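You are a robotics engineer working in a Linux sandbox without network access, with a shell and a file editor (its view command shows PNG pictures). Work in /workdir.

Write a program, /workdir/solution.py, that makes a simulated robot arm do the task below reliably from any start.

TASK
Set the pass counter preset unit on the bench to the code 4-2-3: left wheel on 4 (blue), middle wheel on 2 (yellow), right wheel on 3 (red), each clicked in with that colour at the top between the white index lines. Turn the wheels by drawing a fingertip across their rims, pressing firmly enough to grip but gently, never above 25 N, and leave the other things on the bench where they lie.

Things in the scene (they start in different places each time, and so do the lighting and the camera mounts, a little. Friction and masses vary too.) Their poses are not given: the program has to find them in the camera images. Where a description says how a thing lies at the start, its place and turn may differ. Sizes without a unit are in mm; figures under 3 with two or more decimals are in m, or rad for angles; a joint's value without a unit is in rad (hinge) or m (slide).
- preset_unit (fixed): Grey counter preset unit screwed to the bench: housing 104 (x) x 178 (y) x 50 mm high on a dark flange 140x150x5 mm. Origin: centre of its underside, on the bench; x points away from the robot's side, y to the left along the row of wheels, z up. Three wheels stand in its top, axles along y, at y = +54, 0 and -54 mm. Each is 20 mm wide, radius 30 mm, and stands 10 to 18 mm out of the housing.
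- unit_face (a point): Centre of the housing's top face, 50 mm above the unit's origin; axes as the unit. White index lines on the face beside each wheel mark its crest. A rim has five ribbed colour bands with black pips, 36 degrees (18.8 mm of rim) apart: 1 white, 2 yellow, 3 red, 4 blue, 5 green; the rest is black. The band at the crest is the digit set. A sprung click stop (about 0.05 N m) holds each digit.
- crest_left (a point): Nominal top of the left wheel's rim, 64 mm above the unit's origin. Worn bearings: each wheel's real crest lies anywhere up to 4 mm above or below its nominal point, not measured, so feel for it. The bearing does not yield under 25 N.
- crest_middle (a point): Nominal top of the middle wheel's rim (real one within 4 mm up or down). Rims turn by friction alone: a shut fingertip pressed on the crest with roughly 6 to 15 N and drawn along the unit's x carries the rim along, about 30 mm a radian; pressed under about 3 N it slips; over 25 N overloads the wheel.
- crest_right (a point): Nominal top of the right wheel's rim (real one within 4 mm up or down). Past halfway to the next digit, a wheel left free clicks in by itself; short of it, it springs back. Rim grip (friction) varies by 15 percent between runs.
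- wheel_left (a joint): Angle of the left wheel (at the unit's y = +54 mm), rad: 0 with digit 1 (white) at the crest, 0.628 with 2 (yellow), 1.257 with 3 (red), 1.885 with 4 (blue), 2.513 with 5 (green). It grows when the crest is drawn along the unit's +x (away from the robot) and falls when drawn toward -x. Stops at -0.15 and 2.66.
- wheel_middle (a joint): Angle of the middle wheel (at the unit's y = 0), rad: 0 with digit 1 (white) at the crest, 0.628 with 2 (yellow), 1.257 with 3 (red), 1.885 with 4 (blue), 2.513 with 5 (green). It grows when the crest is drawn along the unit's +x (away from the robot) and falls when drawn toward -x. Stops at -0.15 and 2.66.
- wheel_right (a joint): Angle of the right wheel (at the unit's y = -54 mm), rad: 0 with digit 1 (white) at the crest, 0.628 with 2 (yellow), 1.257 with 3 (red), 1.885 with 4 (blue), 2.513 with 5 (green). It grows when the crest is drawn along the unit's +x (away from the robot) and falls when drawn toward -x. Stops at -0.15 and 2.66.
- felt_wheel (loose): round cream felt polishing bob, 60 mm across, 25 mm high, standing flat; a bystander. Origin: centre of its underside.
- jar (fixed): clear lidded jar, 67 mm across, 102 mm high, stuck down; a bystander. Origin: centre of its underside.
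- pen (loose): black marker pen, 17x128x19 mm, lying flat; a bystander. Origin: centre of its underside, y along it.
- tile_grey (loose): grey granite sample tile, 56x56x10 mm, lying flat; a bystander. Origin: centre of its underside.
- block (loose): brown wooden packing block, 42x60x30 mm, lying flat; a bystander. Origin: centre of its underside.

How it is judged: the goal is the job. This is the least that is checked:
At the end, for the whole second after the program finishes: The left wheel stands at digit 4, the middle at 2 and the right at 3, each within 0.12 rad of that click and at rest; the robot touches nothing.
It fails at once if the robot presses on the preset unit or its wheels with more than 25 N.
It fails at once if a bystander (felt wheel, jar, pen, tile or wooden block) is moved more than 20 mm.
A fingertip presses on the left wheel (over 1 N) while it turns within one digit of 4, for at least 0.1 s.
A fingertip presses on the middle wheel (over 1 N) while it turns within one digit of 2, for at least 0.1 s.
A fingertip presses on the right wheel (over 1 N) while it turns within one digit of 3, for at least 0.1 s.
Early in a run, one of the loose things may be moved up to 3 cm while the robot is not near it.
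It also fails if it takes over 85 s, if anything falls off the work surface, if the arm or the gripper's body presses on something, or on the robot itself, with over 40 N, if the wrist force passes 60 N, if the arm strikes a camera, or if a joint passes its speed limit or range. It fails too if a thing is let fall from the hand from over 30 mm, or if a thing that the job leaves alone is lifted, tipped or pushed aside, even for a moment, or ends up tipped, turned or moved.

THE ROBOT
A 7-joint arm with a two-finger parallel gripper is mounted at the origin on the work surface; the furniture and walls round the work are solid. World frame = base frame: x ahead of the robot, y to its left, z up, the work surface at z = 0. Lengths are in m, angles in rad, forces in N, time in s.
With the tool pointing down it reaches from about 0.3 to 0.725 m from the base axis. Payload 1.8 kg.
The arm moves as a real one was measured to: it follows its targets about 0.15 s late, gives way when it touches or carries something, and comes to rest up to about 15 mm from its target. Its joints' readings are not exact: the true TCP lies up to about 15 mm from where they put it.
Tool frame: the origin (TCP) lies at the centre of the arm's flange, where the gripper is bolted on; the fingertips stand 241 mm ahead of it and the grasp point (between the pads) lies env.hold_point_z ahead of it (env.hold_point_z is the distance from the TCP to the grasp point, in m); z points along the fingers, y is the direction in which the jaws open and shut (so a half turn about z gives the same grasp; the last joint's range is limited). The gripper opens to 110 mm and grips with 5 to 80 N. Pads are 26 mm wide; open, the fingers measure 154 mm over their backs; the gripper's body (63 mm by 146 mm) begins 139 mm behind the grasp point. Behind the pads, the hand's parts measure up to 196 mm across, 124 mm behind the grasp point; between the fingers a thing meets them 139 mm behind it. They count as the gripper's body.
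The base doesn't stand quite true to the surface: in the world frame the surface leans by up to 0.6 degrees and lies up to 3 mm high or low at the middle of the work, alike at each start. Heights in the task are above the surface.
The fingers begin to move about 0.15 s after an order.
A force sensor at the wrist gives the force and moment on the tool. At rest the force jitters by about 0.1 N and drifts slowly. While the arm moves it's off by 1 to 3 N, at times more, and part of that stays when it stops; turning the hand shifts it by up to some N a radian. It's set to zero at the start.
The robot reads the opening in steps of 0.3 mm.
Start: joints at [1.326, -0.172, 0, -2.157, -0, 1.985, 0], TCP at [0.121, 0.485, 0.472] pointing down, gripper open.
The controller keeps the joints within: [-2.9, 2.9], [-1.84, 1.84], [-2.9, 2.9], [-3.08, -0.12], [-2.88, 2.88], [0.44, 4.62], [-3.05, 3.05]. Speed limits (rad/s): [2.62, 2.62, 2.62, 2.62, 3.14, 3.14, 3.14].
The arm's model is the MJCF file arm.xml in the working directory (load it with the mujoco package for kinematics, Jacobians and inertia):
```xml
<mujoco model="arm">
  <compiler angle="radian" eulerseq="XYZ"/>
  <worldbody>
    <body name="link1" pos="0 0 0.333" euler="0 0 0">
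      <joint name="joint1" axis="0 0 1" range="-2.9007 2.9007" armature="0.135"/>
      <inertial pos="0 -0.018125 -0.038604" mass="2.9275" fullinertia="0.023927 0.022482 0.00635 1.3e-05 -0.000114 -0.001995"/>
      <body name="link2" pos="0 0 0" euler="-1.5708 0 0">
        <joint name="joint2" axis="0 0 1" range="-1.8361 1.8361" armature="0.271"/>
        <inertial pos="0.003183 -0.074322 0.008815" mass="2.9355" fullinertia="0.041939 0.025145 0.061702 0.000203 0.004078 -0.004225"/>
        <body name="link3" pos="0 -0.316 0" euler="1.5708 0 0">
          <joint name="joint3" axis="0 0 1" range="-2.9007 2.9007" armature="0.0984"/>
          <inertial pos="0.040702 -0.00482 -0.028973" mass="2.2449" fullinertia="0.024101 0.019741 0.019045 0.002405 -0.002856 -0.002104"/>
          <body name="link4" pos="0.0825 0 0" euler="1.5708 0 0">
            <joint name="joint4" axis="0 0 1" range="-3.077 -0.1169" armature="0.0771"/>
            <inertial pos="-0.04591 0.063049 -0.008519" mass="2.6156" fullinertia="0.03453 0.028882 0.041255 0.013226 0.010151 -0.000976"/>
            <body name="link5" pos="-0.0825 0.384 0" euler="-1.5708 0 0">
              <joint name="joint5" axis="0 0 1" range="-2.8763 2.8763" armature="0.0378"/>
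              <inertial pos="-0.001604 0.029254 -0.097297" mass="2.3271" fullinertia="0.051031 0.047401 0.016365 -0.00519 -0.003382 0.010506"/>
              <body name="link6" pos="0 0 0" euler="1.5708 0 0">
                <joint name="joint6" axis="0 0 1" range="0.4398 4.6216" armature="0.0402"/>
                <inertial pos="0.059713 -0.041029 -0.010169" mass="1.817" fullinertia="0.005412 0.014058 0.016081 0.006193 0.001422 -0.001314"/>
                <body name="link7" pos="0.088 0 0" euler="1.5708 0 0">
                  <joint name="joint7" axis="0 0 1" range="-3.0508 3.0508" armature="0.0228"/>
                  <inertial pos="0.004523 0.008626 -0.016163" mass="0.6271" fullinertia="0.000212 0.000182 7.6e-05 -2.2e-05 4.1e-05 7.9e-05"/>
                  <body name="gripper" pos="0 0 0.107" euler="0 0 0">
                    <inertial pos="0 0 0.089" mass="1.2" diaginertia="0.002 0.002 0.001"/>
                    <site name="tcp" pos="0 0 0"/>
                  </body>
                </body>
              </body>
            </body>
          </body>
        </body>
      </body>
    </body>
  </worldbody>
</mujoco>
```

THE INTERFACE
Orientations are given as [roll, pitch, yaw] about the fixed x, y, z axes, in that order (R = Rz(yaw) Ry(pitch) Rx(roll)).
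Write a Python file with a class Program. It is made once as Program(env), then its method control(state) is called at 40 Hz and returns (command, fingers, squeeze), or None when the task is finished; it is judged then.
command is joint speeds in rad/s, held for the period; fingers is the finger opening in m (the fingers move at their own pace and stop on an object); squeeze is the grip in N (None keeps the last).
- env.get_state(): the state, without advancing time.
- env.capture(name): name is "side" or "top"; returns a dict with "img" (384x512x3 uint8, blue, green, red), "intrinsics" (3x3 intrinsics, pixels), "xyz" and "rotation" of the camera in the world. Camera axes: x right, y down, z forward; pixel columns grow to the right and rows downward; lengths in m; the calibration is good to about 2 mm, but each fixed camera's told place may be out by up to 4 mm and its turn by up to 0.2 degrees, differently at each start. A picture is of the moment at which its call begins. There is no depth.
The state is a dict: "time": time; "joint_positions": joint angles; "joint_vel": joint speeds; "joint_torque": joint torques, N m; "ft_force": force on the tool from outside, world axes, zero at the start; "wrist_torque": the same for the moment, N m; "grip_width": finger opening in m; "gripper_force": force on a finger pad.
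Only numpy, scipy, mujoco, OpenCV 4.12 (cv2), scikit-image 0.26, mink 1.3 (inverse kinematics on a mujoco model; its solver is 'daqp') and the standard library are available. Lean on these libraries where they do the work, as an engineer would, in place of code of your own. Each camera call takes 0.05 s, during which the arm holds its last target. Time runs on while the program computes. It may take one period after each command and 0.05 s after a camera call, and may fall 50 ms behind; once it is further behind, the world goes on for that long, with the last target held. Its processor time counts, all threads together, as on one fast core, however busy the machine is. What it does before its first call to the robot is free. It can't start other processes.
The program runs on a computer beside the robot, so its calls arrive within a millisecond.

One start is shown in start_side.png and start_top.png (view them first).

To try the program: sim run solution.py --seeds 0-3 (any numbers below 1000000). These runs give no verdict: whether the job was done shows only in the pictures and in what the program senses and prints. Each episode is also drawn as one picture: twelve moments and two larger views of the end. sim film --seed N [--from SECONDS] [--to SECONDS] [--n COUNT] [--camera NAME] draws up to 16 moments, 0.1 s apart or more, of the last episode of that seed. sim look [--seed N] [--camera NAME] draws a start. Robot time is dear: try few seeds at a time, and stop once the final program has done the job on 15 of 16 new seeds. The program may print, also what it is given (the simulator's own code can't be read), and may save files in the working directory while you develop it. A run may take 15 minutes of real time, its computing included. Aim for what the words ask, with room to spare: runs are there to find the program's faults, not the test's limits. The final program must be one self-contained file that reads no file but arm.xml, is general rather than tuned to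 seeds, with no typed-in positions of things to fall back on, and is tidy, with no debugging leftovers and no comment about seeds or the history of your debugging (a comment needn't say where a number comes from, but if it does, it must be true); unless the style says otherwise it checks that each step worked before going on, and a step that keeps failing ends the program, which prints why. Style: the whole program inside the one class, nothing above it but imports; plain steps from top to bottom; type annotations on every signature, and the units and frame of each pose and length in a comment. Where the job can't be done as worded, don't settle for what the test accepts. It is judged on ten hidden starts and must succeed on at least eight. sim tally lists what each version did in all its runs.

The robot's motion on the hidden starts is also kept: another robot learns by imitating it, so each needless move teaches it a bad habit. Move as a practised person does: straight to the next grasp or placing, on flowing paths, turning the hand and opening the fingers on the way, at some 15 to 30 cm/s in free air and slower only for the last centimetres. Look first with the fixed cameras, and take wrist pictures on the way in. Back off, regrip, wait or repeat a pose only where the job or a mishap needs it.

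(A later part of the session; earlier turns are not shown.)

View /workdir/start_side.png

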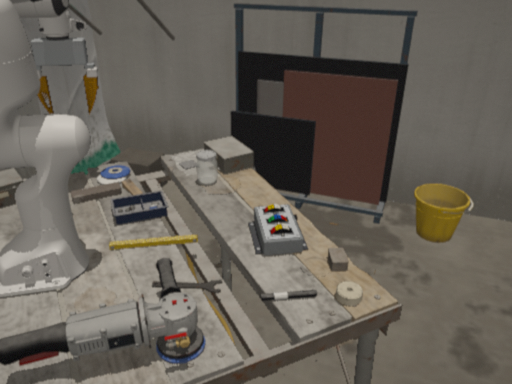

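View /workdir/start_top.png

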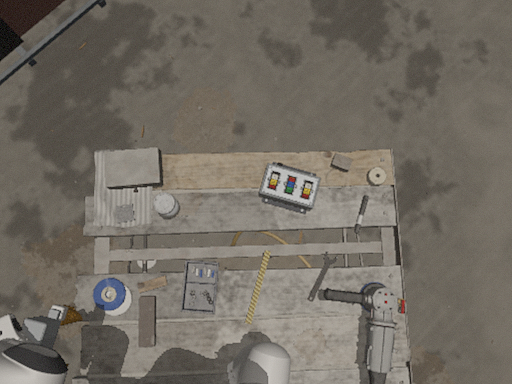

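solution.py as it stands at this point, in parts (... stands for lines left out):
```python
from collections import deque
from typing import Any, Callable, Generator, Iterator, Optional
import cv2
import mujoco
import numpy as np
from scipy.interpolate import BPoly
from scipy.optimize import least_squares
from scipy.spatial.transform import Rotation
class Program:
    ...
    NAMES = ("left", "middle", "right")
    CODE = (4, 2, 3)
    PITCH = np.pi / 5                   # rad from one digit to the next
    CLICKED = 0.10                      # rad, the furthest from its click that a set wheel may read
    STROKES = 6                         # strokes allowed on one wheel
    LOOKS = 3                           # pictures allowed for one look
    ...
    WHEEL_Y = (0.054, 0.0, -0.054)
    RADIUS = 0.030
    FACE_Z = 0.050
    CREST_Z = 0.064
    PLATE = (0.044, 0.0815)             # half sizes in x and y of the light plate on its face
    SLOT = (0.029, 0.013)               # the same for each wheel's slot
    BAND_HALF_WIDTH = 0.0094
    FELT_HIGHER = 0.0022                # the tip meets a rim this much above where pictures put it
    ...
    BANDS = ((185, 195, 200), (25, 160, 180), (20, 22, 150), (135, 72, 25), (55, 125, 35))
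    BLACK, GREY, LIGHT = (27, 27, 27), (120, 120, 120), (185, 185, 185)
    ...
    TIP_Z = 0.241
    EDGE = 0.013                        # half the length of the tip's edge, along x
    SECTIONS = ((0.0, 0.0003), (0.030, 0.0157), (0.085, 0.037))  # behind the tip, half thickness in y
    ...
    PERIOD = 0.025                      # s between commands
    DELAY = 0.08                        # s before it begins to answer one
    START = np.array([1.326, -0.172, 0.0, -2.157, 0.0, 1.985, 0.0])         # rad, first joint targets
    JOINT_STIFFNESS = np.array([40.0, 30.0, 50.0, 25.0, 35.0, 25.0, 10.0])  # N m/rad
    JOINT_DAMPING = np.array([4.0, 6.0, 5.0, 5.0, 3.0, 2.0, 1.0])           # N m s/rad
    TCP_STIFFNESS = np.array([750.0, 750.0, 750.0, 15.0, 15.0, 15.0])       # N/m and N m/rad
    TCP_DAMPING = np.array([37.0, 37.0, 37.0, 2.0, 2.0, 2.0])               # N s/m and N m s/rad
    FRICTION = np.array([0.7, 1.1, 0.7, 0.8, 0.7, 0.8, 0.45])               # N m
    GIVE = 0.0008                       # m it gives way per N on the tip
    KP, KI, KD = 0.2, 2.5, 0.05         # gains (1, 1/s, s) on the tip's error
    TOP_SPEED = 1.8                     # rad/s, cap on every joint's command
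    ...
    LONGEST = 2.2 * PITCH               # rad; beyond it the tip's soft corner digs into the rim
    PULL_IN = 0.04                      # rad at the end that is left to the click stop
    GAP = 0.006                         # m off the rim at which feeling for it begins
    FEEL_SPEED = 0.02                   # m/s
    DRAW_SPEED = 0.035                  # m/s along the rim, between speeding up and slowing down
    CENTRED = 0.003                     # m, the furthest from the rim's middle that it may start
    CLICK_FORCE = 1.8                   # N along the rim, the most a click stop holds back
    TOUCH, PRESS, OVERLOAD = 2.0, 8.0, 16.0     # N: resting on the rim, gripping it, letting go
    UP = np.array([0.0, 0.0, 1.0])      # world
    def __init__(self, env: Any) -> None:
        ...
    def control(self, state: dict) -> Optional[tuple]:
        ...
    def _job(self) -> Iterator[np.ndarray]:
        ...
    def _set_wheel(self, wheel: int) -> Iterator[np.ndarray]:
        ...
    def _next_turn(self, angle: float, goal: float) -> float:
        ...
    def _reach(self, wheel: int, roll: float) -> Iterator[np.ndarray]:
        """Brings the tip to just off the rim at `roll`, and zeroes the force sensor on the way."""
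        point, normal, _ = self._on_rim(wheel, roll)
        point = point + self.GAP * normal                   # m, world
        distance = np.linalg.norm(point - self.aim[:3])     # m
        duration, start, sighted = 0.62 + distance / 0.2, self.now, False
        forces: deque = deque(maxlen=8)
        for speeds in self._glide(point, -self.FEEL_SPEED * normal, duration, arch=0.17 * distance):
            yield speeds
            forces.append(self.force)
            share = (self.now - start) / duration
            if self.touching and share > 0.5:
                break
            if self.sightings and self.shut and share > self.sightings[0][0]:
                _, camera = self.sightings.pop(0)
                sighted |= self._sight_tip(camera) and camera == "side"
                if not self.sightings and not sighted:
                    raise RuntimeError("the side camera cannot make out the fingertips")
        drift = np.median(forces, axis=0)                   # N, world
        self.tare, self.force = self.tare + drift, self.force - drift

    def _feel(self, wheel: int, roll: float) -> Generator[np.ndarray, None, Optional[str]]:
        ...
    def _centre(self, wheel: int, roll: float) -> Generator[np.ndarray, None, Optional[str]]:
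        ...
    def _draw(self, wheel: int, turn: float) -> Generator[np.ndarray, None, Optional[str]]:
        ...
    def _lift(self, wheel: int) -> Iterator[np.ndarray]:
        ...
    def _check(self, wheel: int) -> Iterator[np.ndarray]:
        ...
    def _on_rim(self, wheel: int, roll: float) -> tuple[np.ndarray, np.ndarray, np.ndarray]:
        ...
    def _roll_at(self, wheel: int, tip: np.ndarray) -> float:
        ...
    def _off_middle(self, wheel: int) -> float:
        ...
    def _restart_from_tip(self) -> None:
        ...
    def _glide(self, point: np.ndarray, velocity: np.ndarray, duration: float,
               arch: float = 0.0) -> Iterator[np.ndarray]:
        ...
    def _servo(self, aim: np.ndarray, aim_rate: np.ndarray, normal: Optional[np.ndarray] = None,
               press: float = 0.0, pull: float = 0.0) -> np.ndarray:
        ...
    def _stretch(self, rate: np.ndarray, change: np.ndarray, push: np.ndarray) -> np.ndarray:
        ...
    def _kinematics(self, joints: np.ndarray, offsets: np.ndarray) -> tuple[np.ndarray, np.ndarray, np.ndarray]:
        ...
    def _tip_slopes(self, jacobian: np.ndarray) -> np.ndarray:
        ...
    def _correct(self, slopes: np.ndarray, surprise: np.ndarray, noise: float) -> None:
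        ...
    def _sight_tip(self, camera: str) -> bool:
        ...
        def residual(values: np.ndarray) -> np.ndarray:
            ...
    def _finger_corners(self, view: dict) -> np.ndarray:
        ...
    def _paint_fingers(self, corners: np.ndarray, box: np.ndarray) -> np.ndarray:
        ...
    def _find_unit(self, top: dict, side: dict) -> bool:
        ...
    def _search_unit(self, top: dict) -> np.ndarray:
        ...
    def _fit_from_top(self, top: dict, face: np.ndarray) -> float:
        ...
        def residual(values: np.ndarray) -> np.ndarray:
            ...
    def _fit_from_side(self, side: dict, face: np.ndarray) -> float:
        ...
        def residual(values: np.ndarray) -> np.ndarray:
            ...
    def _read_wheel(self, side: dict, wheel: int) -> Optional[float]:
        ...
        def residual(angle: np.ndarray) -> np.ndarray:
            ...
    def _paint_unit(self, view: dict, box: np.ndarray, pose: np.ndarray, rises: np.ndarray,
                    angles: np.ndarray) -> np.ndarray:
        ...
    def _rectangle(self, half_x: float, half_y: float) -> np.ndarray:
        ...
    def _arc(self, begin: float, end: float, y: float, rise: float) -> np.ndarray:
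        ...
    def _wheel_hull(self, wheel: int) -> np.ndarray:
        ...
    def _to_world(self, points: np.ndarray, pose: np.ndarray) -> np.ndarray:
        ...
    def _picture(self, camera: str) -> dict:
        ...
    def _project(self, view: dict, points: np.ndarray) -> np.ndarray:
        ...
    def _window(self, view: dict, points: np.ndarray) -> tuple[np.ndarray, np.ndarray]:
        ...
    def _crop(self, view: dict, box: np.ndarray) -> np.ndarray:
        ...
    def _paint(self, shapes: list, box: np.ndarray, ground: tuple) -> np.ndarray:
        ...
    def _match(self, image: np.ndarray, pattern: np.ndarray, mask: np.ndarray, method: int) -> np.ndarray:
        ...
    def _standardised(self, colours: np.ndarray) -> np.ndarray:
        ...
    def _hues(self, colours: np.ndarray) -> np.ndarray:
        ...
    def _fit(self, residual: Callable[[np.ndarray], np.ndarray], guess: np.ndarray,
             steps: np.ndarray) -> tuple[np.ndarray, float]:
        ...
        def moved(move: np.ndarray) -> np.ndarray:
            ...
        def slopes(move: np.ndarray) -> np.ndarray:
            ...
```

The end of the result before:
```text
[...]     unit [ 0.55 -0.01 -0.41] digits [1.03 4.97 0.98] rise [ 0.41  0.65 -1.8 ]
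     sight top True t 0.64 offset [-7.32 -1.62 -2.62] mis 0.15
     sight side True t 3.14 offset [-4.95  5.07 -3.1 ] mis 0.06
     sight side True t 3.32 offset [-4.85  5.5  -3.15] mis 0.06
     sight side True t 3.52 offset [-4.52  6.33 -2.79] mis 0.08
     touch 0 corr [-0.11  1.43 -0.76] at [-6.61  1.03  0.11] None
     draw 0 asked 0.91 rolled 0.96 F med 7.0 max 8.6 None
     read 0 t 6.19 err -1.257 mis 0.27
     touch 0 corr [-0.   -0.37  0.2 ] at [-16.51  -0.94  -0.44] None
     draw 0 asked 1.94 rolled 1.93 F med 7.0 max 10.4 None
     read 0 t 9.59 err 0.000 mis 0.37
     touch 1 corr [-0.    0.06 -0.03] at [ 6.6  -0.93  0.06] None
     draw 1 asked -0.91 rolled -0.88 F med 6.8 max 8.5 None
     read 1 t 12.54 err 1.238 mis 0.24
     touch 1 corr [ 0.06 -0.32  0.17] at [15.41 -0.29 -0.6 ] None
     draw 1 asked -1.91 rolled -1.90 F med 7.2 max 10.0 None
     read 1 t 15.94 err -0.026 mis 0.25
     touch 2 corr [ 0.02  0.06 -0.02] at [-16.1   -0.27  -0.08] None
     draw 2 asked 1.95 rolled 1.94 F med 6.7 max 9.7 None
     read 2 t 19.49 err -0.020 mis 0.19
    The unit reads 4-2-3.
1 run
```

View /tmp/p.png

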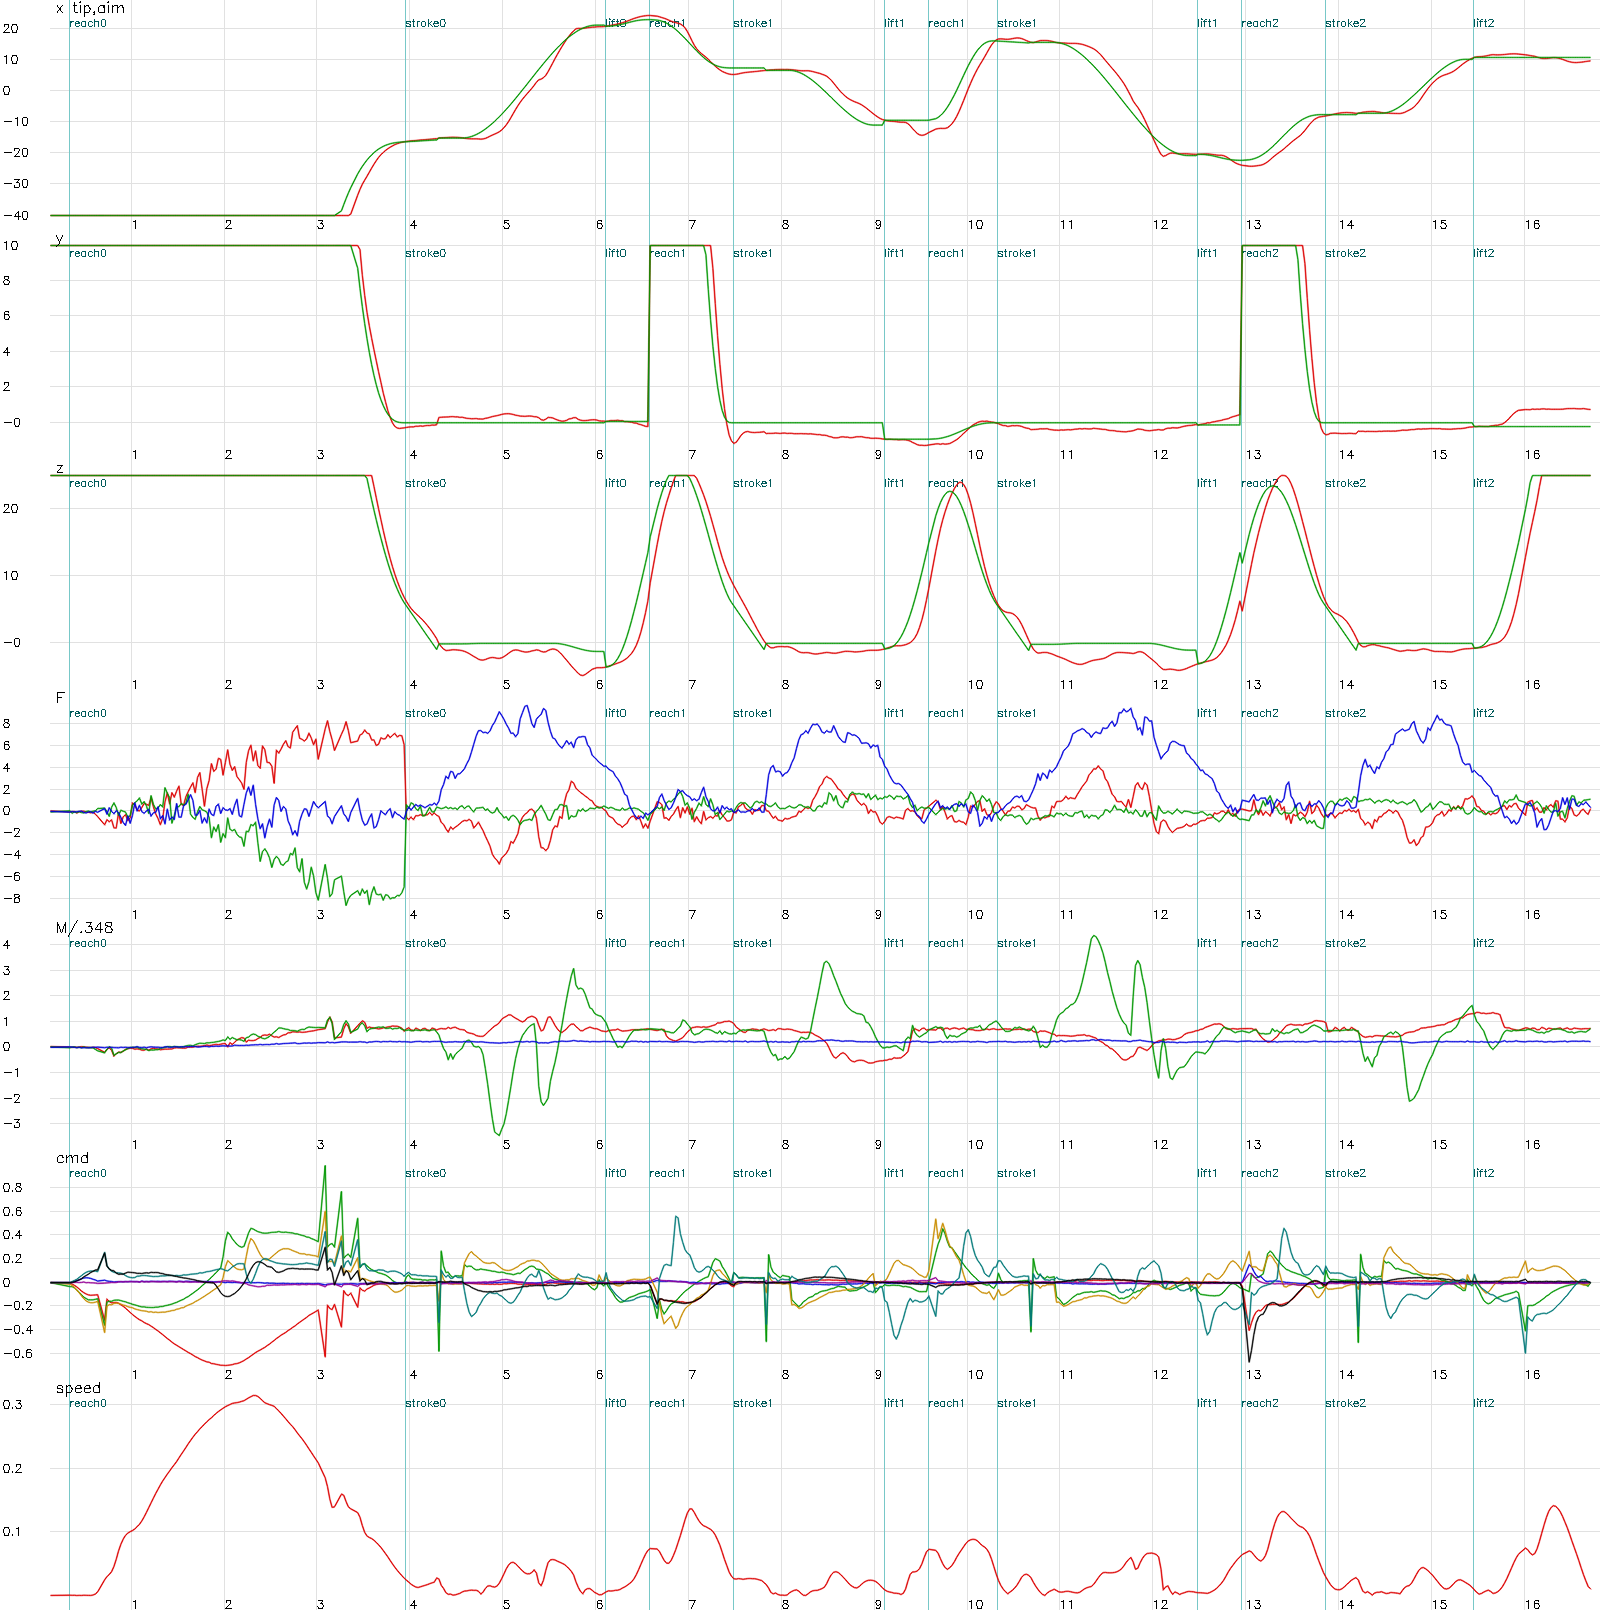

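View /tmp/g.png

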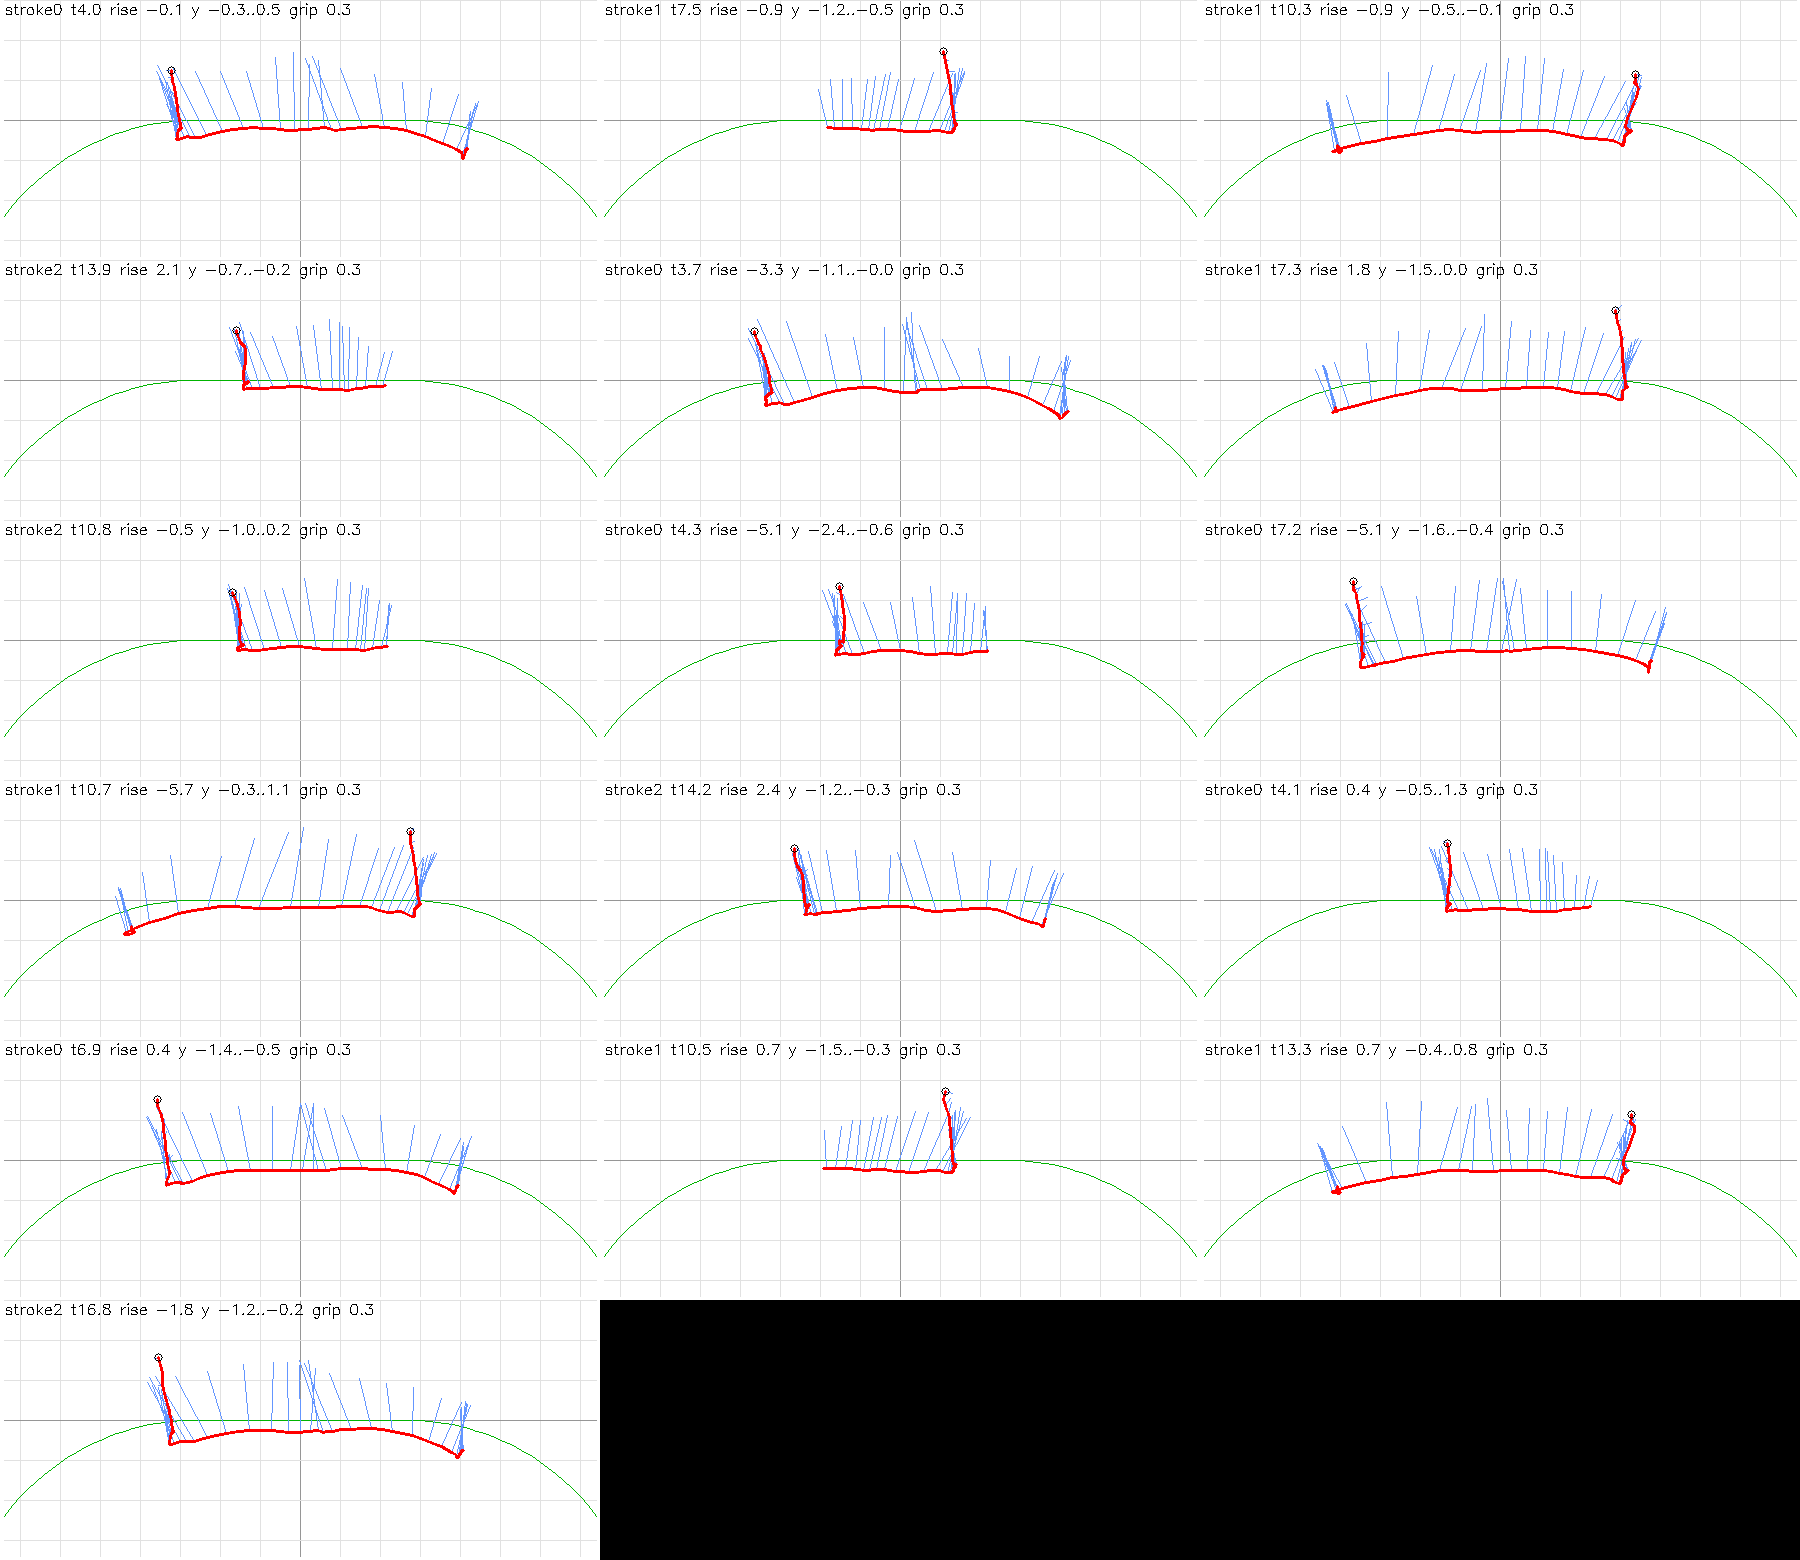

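```bash
cd /workdir; python - <<'E'
s=open('solution.py').read()
a='''        drift = np.median(forces, axis=0) '''
assert s.count(a)==1
s=s.replace(a,'''        self.sightings.clear()
'''+a)
open('solution.py','w').write(s)
import ast
t=ast.parse(s)
print([type(n).__name__ for n in t.body])
for n in ast.walk(t):
    if isinstance(n,ast.Lambda): print('lambda',n.lineno)
    if isinstance(n,ast.FunctionDef) and (n.returns is None or any(x.annotation is None for x in n.args.args if x.arg!='self')): print('unannotated',n.name)
print(max(map(len,s.splitlines())),len(s.splitlines()), s.isascii())
E
sed -n 1,335p solution.py
```

```text
['ImportFrom', 'ImportFrom', 'Import', 'Import', 'Import', 'ImportFrom', 'ImportFrom', 'ImportFrom', 'ClassDef']
119 616 False
from collections import deque
from typing import Any, Callable, Generator, Iterator, Optional

import cv2
import mujoco
import numpy as np
from scipy.interpolate import BPoly
from scipy.optimize import least_squares
from scipy.spatial.transform import Rotation


class Program:
    """Sets the preset unit's three wheels to 4-2-3 by drawing the shut fingertips across their rims.

    Lengths are in m, angles in rad, forces in N, times in s. "World" is the robot's base frame,
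    "unit" the preset unit's frame and "tool" the TCP frame. "The tip" is the middle of the straight
    edge in which the shut fingers end. That edge is kept along the unit's x, where it drives a
    wheel as a rack drives a pinion. "Roll" is how far (rad) the tip has turned a wheel since it
    stood centred over the crest.
    """

    # The job.
    NAMES = ("left", "middle", "right")
    CODE = (4, 2, 3)
    PITCH = np.pi / 5                   # rad from one digit to the next
    CLICKED = 0.10                      # rad, the furthest from its click that a set wheel may read
    STROKES = 6                         # strokes allowed on one wheel
    LOOKS = 3                           # pictures allowed for one look

    # The unit: m, unit frame.
    WHEEL_Y = (0.054, 0.0, -0.054)
    RADIUS = 0.030
    FACE_Z = 0.050
    CREST_Z = 0.064
    PLATE = (0.044, 0.0815)             # half sizes in x and y of the light plate on its face
    SLOT = (0.029, 0.013)               # the same for each wheel's slot
    BAND_HALF_WIDTH = 0.0094
    FELT_HIGHER = 0.0022                # the tip meets a rim this much above where pictures put it
    # Its colours: blue, green, red.
    BANDS = ((185, 195, 200), (25, 160, 180), (20, 22, 150), (135, 72, 25), (55, 125, 35))
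    BLACK, GREY, LIGHT = (27, 27, 27), (120, 120, 120), (185, 185, 185)

    # The shut fingers: m, tool frame.
    TIP_Z = 0.241
    EDGE = 0.013                        # half the length of the tip's edge, along x
    SECTIONS = ((0.0, 0.0003), (0.030, 0.0157), (0.085, 0.037))  # behind the tip, half thickness in y

    # The arm, which follows its joint targets like a damped spring.
    PERIOD = 0.025                      # s between commands
    DELAY = 0.08                        # s before it begins to answer one
    START = np.array([1.326, -0.172, 0.0, -2.157, 0.0, 1.985, 0.0])         # rad, first joint targets
    JOINT_STIFFNESS = np.array([40.0, 30.0, 50.0, 25.0, 35.0, 25.0, 10.0])  # N m/rad
    JOINT_DAMPING = np.array([4.0, 6.0, 5.0, 5.0, 3.0, 2.0, 1.0])           # N m s/rad
    TCP_STIFFNESS = np.array([750.0, 750.0, 750.0, 15.0, 15.0, 15.0])       # N/m and N m/rad
    TCP_DAMPING = np.array([37.0, 37.0, 37.0, 2.0, 2.0, 2.0])               # N s/m and N m s/rad
    FRICTION = np.array([0.7, 1.1, 0.7, 0.8, 0.7, 0.8, 0.45])               # N m
    GIVE = 0.0008                       # m it gives way per N on the tip
    KP, KI, KD = 0.2, 2.5, 0.05         # gains (1, 1/s, s) on the tip's error
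    TOP_SPEED = 1.8                     # rad/s, cap on every joint's command

    # A stroke.
    LONGEST = 2.2 * PITCH               # rad; beyond it the tip's soft corner digs into the rim
    PULL_IN = 0.04                      # rad at the end that is left to the click stop
    GAP = 0.006                         # m off the rim at which feeling for it begins
    FEEL_SPEED = 0.02                   # m/s
    DRAW_SPEED = 0.035                  # m/s along the rim, between speeding up and slowing down
    CENTRED = 0.003                     # m, the furthest from the rim's middle that it may start
    CLICK_FORCE = 1.8                   # N along the rim, the most a click stop holds back
    TOUCH, PRESS, OVERLOAD = 2.0, 8.0, 16.0     # N: resting on the rim, gripping it, letting go
    UP = np.array([0.0, 0.0, 1.0])      # world

    def __init__(self, env: Any) -> None:
        self.env = env
        self.model = mujoco.MjModel.from_xml_path("arm.xml")
        self.data = mujoco.MjData(self.model)
        # What brings the arm's readings into line with the cameras: seven joint offsets (rad)
        # and a shift (m, world), with their covariance. The servo takes new values on gradually.
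        self.offsets, self.offsets_in_use = np.zeros(10), np.zeros(10)
        self.offsets_covariance = np.diag([0.011 ** 2] * 7 + [0.0025 ** 2] * 3)
        self.shifts = {"top": np.zeros(2), "side": np.zeros(2)}    # pixels, added to projections
        self.tare = np.zeros(3)         # N, world: the force sensor's reading with nothing touched
        # Where the tip is meant to be: x, y, z (m) and the hand's yaw (rad), world; and its rate.
        tip, tool, _ = self._kinematics(self.START, self.offsets)
        self.aim, self.aim_rate = np.append(tip, np.arctan2(tool[1, 0], tool[0, 0])), np.zeros(4)
        self.trail: deque = deque(maxlen=6)     # the last aims, with their times
        self.target = self.START.copy()         # rad, the joint targets the arm holds
        self.course = self.START.copy()         # rad, the same without the lead
        self.lead = np.zeros(7)                 # rad
        self.drag = np.zeros(7)                 # -1 to 1, the way each joint last turned
        self.steps = self._job()

    def control(self, state: dict) -> Optional[tuple]:
        self.now = state["time"]
        self.joints, self.joint_speeds = state["joint_positions"], state["joint_vel"]
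        self.force = state["ft_force"] - self.tare          # N, world
        self.touching = state["gripper_force"] > 0.15
        self.shut = state["grip_width"] < 0.002
        self.offsets_in_use += 0.12 * (self.offsets - self.offsets_in_use)
        self.tip, self.tool, self.jacobian = self._kinematics(self.joints, self.offsets_in_use)
        speeds = next(self.steps, None)
        return None if speeds is None else (speeds, 0.0, 40.0)

    # ------------------------------------------------------------------ the job

    def _job(self) -> Iterator[np.ndarray]:
        """The whole job, as one joint-speed command (rad/s) after another."""
        # 1. Find the unit and read its wheels, while the fingers shut.
        for _ in range(self.LOOKS):
            self.scene = {camera: self._picture(camera) for camera in ("top", "side")}
            yield np.zeros(7)
            found = self._find_unit(self.scene["top"], self.scene["side"])
            yield np.zeros(7)
            if found:
                break
        else:
            print("Stopped: the preset unit cannot be made out in the pictures.")
            return

        # 2. Set the wheels from left to right. On the way to the first, both cameras sight the
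        #    fingertips, at these shares of the way.
        self.sightings = [(0.05, "top"), (0.73, "side"), (0.78, "side"), (0.83, "side")]
        try:
            for wheel in range(3):
                yield from self._set_wheel(wheel)
            print("The unit reads " + "-".join(str(digit) for digit in self.CODE) + ".")
        except RuntimeError as reason:
            print(f"Stopped: {reason}.")

        # 3. Raise the hand clear of the unit.
        yield from self._glide(self.aim[:3] + 0.06 * self.UP, np.zeros(3), 0.8)

    def _set_wheel(self, wheel: int) -> Iterator[np.ndarray]:
        """Strokes one wheel until the side camera shows it clicked in at its digit."""
        goal = (self.CODE[wheel] - 1) * self.PITCH          # rad
        strokes, mishap = 0, None
        while abs(goal - self.angles[wheel]) > self.CLICKED:
            if strokes == self.STROKES:
                raise RuntimeError(f"the {self.NAMES[wheel]} wheel reads {self.angles[wheel] / self.PITCH + 1:.1f}"
                                   f" after {strokes} strokes" + (f" ({mishap})" if mishap else ""))
            strokes += 1
            turn = self._next_turn(self.angles[wheel], goal)
            roll = -0.43 * turn         # a little short of half, so the stroke starts on the firm edge
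            yield from self._reach(wheel, roll)
            mishap = yield from self._feel(wheel, roll)
            if mishap is None and abs(self._off_middle(wheel)) > self.CENTRED:
                mishap = yield from self._centre(wheel, roll)
            if mishap is None:
                mishap = yield from self._draw(wheel, turn)
            if mishap is not None:
                print(f"On the {self.NAMES[wheel]} wheel, {mishap}.")
            yield from self._lift(wheel)
            yield from self._check(wheel)

    def _next_turn(self, angle: float, goal: float) -> float:
        """How far (rad) the next stroke turns a wheel: to the goal, or to a click about halfway."""
        way = np.sign(goal - angle)
        if abs(goal - angle) > self.LONGEST:
            goal = round((angle + goal) / 2 / self.PITCH - 0.15 * way) * self.PITCH
        return float(goal - angle - way * min(self.PULL_IN, abs(goal - angle) / 4))

    def _reach(self, wheel: int, roll: float) -> Iterator[np.ndarray]:
        """Brings the tip to just off the rim at `roll`, and zeroes the force sensor on the way."""
        point, normal, _ = self._on_rim(wheel, roll)
        point = point + self.GAP * normal                   # m, world
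        distance = np.linalg.norm(point - self.aim[:3])     # m
        duration, start, sighted = 0.62 + distance / 0.2, self.now, False
        forces: deque = deque(maxlen=8)
        for speeds in self._glide(point, -self.FEEL_SPEED * normal, duration, arch=0.17 * distance):
            yield speeds
            forces.append(self.force)
            share = (self.now - start) / duration
            if self.touching and share > 0.5:
                break
            if self.sightings and self.shut and share > self.sightings[0][0]:
                _, camera = self.sightings.pop(0)
                sighted |= self._sight_tip(camera) and camera == "side"
                if not self.sightings and not sighted:
                    raise RuntimeError("the side camera cannot make out the fingertips")
        self.sightings.clear()
        drift = np.median(forces, axis=0)                   # N, world
        self.tare, self.force = self.tare + drift, self.force - drift

    def _feel(self, wheel: int, roll: float) -> Generator[np.ndarray, None, Optional[str]]:
        """Lowers the tip until it meets the rim at `roll`. Returns what went wrong, if anything."""
        point, normal, _ = self._on_rim(wheel, roll)        # m, world
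        rate = np.append(-self.FEEL_SPEED * normal, 0.0)    # m/s, world
        while not self.touching and self.force @ normal < 2 * self.TOUCH:
            if (self.aim[:3] - point) @ normal < -0.012:
                return "the tip found no rim"
            yield self._servo(self.aim + rate * self.PERIOD, rate)
        # The height of the touch tells what the side camera cannot: where the tip is along its line of sight.
        tip, _, jacobian = self._kinematics(self.joints, self.offsets)      # m, world
        point, normal, _ = self._on_rim(wheel, self._roll_at(wheel, tip))
        height = (tip - point) @ normal                     # m
        if abs(height) > 0.009:
            return "the tip met something other than the rim"
        self._correct(normal[None] @ self._tip_slopes(jacobian), np.array([-height]), 0.0007)
        self.offsets_in_use = self.offsets.copy()
        self.tip, self.tool, self.jacobian = self._kinematics(self.joints, self.offsets)
        return None

    def _centre(self, wheel: int, roll: float) -> Generator[np.ndarray, None, Optional[str]]:
        """Shifts the touching tip to the middle of the rim. Returns what went wrong, if anything."""
        point, normal, _ = self._on_rim(wheel, roll)        # m, world
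        self._restart_from_tip()
        yield from self._glide(point + 0.003 * normal, -self.FEEL_SPEED * normal, 0.5)
        return (yield from self._feel(wheel, roll))

    def _draw(self, wheel: int, turn: float) -> Generator[np.ndarray, None, Optional[str]]:
        """Presses on the rim, draws it through `turn` (rad) and eases off. Returns what went wrong, if anything."""
        duration = 0.4 + abs(turn) * self.RADIUS / self.DRAW_SPEED
        turns = BPoly([[0], [0], [turn], [turn]], [0, duration])            # rad, eased in and out
        first_roll, landed = self._roll_at(wheel, self.tip), self._off_middle(wheel)
        start = self.now + 0.25
        self.trail.clear()
        while (time := self.now - start) < duration + 0.1:
            slide = self._off_middle(wheel) - landed        # m, along the unit's y
            if abs(slide) > 0.004:
                # A tip slides off only if it stood near that edge of the rim.
                self._correct(self.axes[None, :, 1] @ self._tip_slopes(self.jacobian),
                              np.array([0.006 * np.sign(slide) - landed]), 0.001)
                return "the tip slid off the side of the rim"
            if np.linalg.norm(self.force) > self.OVERLOAD:
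                return "the force rose too high"
            # The grip eases while the last click pulls the wheel in.
            press = np.interp(time, [-0.25, 0.0, duration - 0.3, duration + 0.1],
                              [self.TOUCH, self.PRESS, self.PRESS, self.TOUCH])
            time = np.clip(time, 0, duration)
            turned = float(turns(time))
            pull = self.CLICK_FORCE * np.sin(2 * np.pi * (self.angles[wheel] + turned) / self.PITCH)
            point, normal, tangent = self._on_rim(wheel, first_roll + turned)
            velocity = tangent * self.RADIUS * turns(time, 1)               # m/s, world
            yield self._servo(np.append(point, self.pose[2]), np.append(velocity, 0.0), normal, press, pull)
        return None

    def _lift(self, wheel: int) -> Iterator[np.ndarray]:
        """Takes the tip off the rim, square to it, and leaves it rising."""
        _, normal, _ = self._on_rim(wheel, self._roll_at(wheel, self.tip))
        point = self.tip + 0.008 * normal                   # m, world
        point[2] = max(point[2], self.crests[wheel][2] + 0.015)
        self._restart_from_tip()
        yield from self._glide(point, 0.06 * self.UP, 0.5)

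    def _check(self, wheel: int) -> Iterator[np.ndarray]:
        """Reads the wheel in passing; if the picture is unclear, rises further and looks again."""
        for _ in range(self.LOOKS):
            angle = self._read_wheel(self._picture("side"), wheel)
            if angle is not None:
                self.angles[wheel] = angle
                return
            yield from self._glide(self.aim[:3] + 0.02 * self.UP, 0.03 * self.UP, 0.4)
        raise RuntimeError(f"the {self.NAMES[wheel]} wheel cannot be read")

    # ------------------------------------------------------------------ the tip on a rim

    def _on_rim(self, wheel: int, roll: float) -> tuple[np.ndarray, np.ndarray, np.ndarray]:
        """The tip's position (m) at `roll`, with the rim's normal and tangent there, all in the world.

        The edge first rolls over the crest; past its end, its corner rides down with the rim.
        """
        flat = np.clip(roll * self.RADIUS, -self.EDGE, self.EDGE)           # m along the edge
        slope = roll - flat / self.RADIUS                                   # rad from the crest
        ahead = self.axes[:, 0]
        normal = np.sin(slope) * ahead + np.cos(slope) * self.UP
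        tangent = np.cos(slope) * ahead - np.sin(slope) * self.UP
        return self.crests[wheel] + flat * ahead + self.RADIUS * (normal - self.UP), normal, tangent

    def _roll_at(self, wheel: int, tip: np.ndarray) -> float:
        """The roll (rad) that belongs to a tip position (m, world) on or near the rim."""
        x = (tip - self.crests[wheel]) @ self.axes[:, 0]                    # m, unit frame
        flat = np.clip(x, -self.EDGE, self.EDGE)
        return float(flat / self.RADIUS + np.arcsin(np.clip((x - flat) / self.RADIUS, -0.8, 0.8)))

    def _off_middle(self, wheel: int) -> float:
        """How far (m, along the unit's y) the tip stands from the middle of the rim."""
        return float((self.tip - self.crests[wheel]) @ self.axes[:, 1])

    # ------------------------------------------------------------------ moving the arm

    def _restart_from_tip(self) -> None:
        """Lets the next motion begin at rest, from where the tip really is."""
        self.aim, self.aim_rate = np.append(self.tip, self.aim[3]), np.zeros(4)
        self.trail.clear()

    def _glide(self, point: np.ndarray, velocity: np.ndarray, duration: float,
               arch: float = 0.0) -> Iterator[np.ndarray]:
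        """Flows on from the present motion to pass `point` (m, world) at `velocity` (m/s, world).

        The hand turns into line with the unit on the way. `arch` (m) raises the later part of the path.
        """
        end, end_rate = np.append(point, self.pose[2]), np.append(velocity, 0.0)
        path = BPoly.from_derivatives(
            [0, duration], [[self.aim, self.aim_rate, np.zeros(4)], [end, end_rate, np.zeros(4)]])
        path.c[3, 0, 2] += arch
        start = self.now - self.PERIOD
        while (time := self.now - start) < duration:
            yield self._servo(path(time), path(time, 1))

    def _servo(self, aim: np.ndarray, aim_rate: np.ndarray, normal: Optional[np.ndarray] = None,
               press: float = 0.0, pull: float = 0.0) -> np.ndarray:
        """Joint speeds (rad/s) that carry the tip, fingers down, along with `aim` (as self.aim).

        Given a rim's `normal` (world), the tip holds `press` (N) against it, follows only along
        the rim, and is braced to `pull` (N) that way.
        """
        elapsed = self.now - self.trail[-1][0] if self.trail else self.PERIOD
        aim_change = np.clip((aim_rate - self.aim_rate) / elapsed, -1.0, 1.0)
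        self.aim, self.aim_rate = aim, aim_rate

        # The arm answers late, so it is held to what was asked of it one delay ago.
        self.trail.append(np.r_[self.now, aim, aim_rate, press])
        times, *columns = np.array(self.trail).T
        due = np.array([np.interp(self.now - self.DELAY, times, column) for column in columns])
        miss = due[:3] - self.tip                           # m, world
        push = np.zeros(3)                                  # N, world, beyond the first touch
        if normal is not None:
            tangent = np.cross(self.axes[:, 1], normal)
            miss = tangent * (miss @ tangent) + normal * (self.force @ normal - due[8]) * self.GIVE
            push = (self.TOUCH - press) * normal + pull * tangent
        down = Rotation.from_euler("xyz", [np.pi, 0.0, due[3]]).as_matrix()
        twist = Rotation.from_matrix(down @ self.tool.T).as_rotvec()        # rad, world

        # Into joint space. A seventh row keeps joint 3 at zero, so the elbow stays up.
        inverse = np.linalg.inv(np.vstack([self.jacobian, np.eye(7)[2]]))
        error = inverse @ np.r_[miss, twist, -self.joints[2]]
        rate, due_rate, change = (inverse[:, [0, 1, 2, 5]] @ each for each in (aim_rate, due[4:8], aim_change))
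        self.course += (rate + self.KI * error) * elapsed
        self.drag += (np.sign(rate) - self.drag) * np.minimum(np.abs(rate) * elapsed / 0.002, 0.5)
        lead = self._stretch(rate, change, push) + self.KP * error + self.KD * (due_rate - self.joint_speeds)
        self.lead += 0.6 * (lead - self.lead)
        speeds = np.clip((self.course + self.lead - self.target) / self.PERIOD, -self.TOP_SPEED, self.TOP_SPEED)
        self.target += speeds * self.PERIOD
        return speeds

    def _stretch(self, rate: np.ndarray, change: np.ndarray, push: np.ndarray) -> np.ndarray:
```

```bash
cd /workdir; python - <<'E'
s=open('solution.py').read()
def rep(a,b):
    global s
    assert s.count(a)==1,a
    s=s.replace(a,b)
rep('''            slide = self._off_middle(wheel) - landed        # m, along the unit's y
            if abs(slide) > 0.004:
''','''            # How far (m, along the unit's y) the tip has slid, or is about to under a sideways force.
            slide = self._off_middle(wheel) - landed + self.GIVE * (self.force @ self.axes[:, 1])
            if abs(slide) > 0.007:
''')
rep("self.force @ normal < 2 * self.TOUCH","self.force @ normal < 3 * self.TOUCH")
rep("rad/s²","rad/s^2")
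rep('"""How far (rad) the joint targets must lead the joints for a motion (rad/s, rad/s^2) and a push (N, world)."""','"""How far (rad) the targets must lead the joints for a motion (rad/s, rad/s^2) and a push (N, world)."""')
rep("# Its colours: blue, green, red.","# Its colours, each as (blue, green, red); the bands run from digit 1 to 5.")
open('solution.py','w').write(s); print(s.isascii())
E
python dev/tune.py 2>&1 | grep Fmax | head -3; sim run solution.py --seeds 1001-1004
```

```text
True
{'show': True} t 19.8 n 5 Fmax 10.7 ends [-0.04 -0.03  0.04  0.04 -0.03] final [3.99 2.01 2.99]
{'CLICK_FORCE': 0} t 19.8 n 5 Fmax 9.8 ends [ 0.02  0.05 -0.02 -0.04  0.02] final [3.99 1.99 3.01]
{'fs': 1.3} t 19.9 n 5 Fmax 10.4 ends [-0.01 -0.03  0.03  0.04  0.01] final [3.99 2.01 3.  ]
seed 1001: ran (18.7 s, 0.25 s of it while the program computed)
  peaks (forces smoothed over 0.04 s; joint_speed as a share of its limit): {'wrist_N': 9.74, 'joint_speed': 0.31}
  printed:
    The unit reads 4-2-3.
seed 1002: ran (21.54 s, 0.22 s of it while the program computed)
  peaks (forces smoothed over 0.04 s; joint_speed as a share of its limit): {'wrist_N': 9.72, 'joint_speed': 0.29}
  printed:
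    The unit reads 4-2-3.
seed 1003: ran (18.97 s, 0.24 s of it while the program computed)
  peaks (forces smoothed over 0.04 s; joint_speed as a share of its limit): {'wrist_N': 10.18, 'joint_speed': 0.34}
  printed:
    The unit reads 4-2-3.
seed 1004: ran (19.13 s, 0.23 s of it while the program computed)
  peaks (forces smoothed over 0.04 s; joint_speed as a share of its limit): {'wrist_N': 9.53, 'joint_speed': 0.27}
  printed:
    The unit reads 4-2-3.
seed 1001 drawn, picture: /workdir/pics/film_63_1001.png
seed 1002 drawn, picture: /workdir/pics/film_63_1002.png
seed 1003 drawn, picture: /workdir/pics/film_63_1003.png
seed 1004 drawn, picture: /workdir/pics/film_63_1004.png
4 run
```

View /workdir/pics/film_63_1002.png

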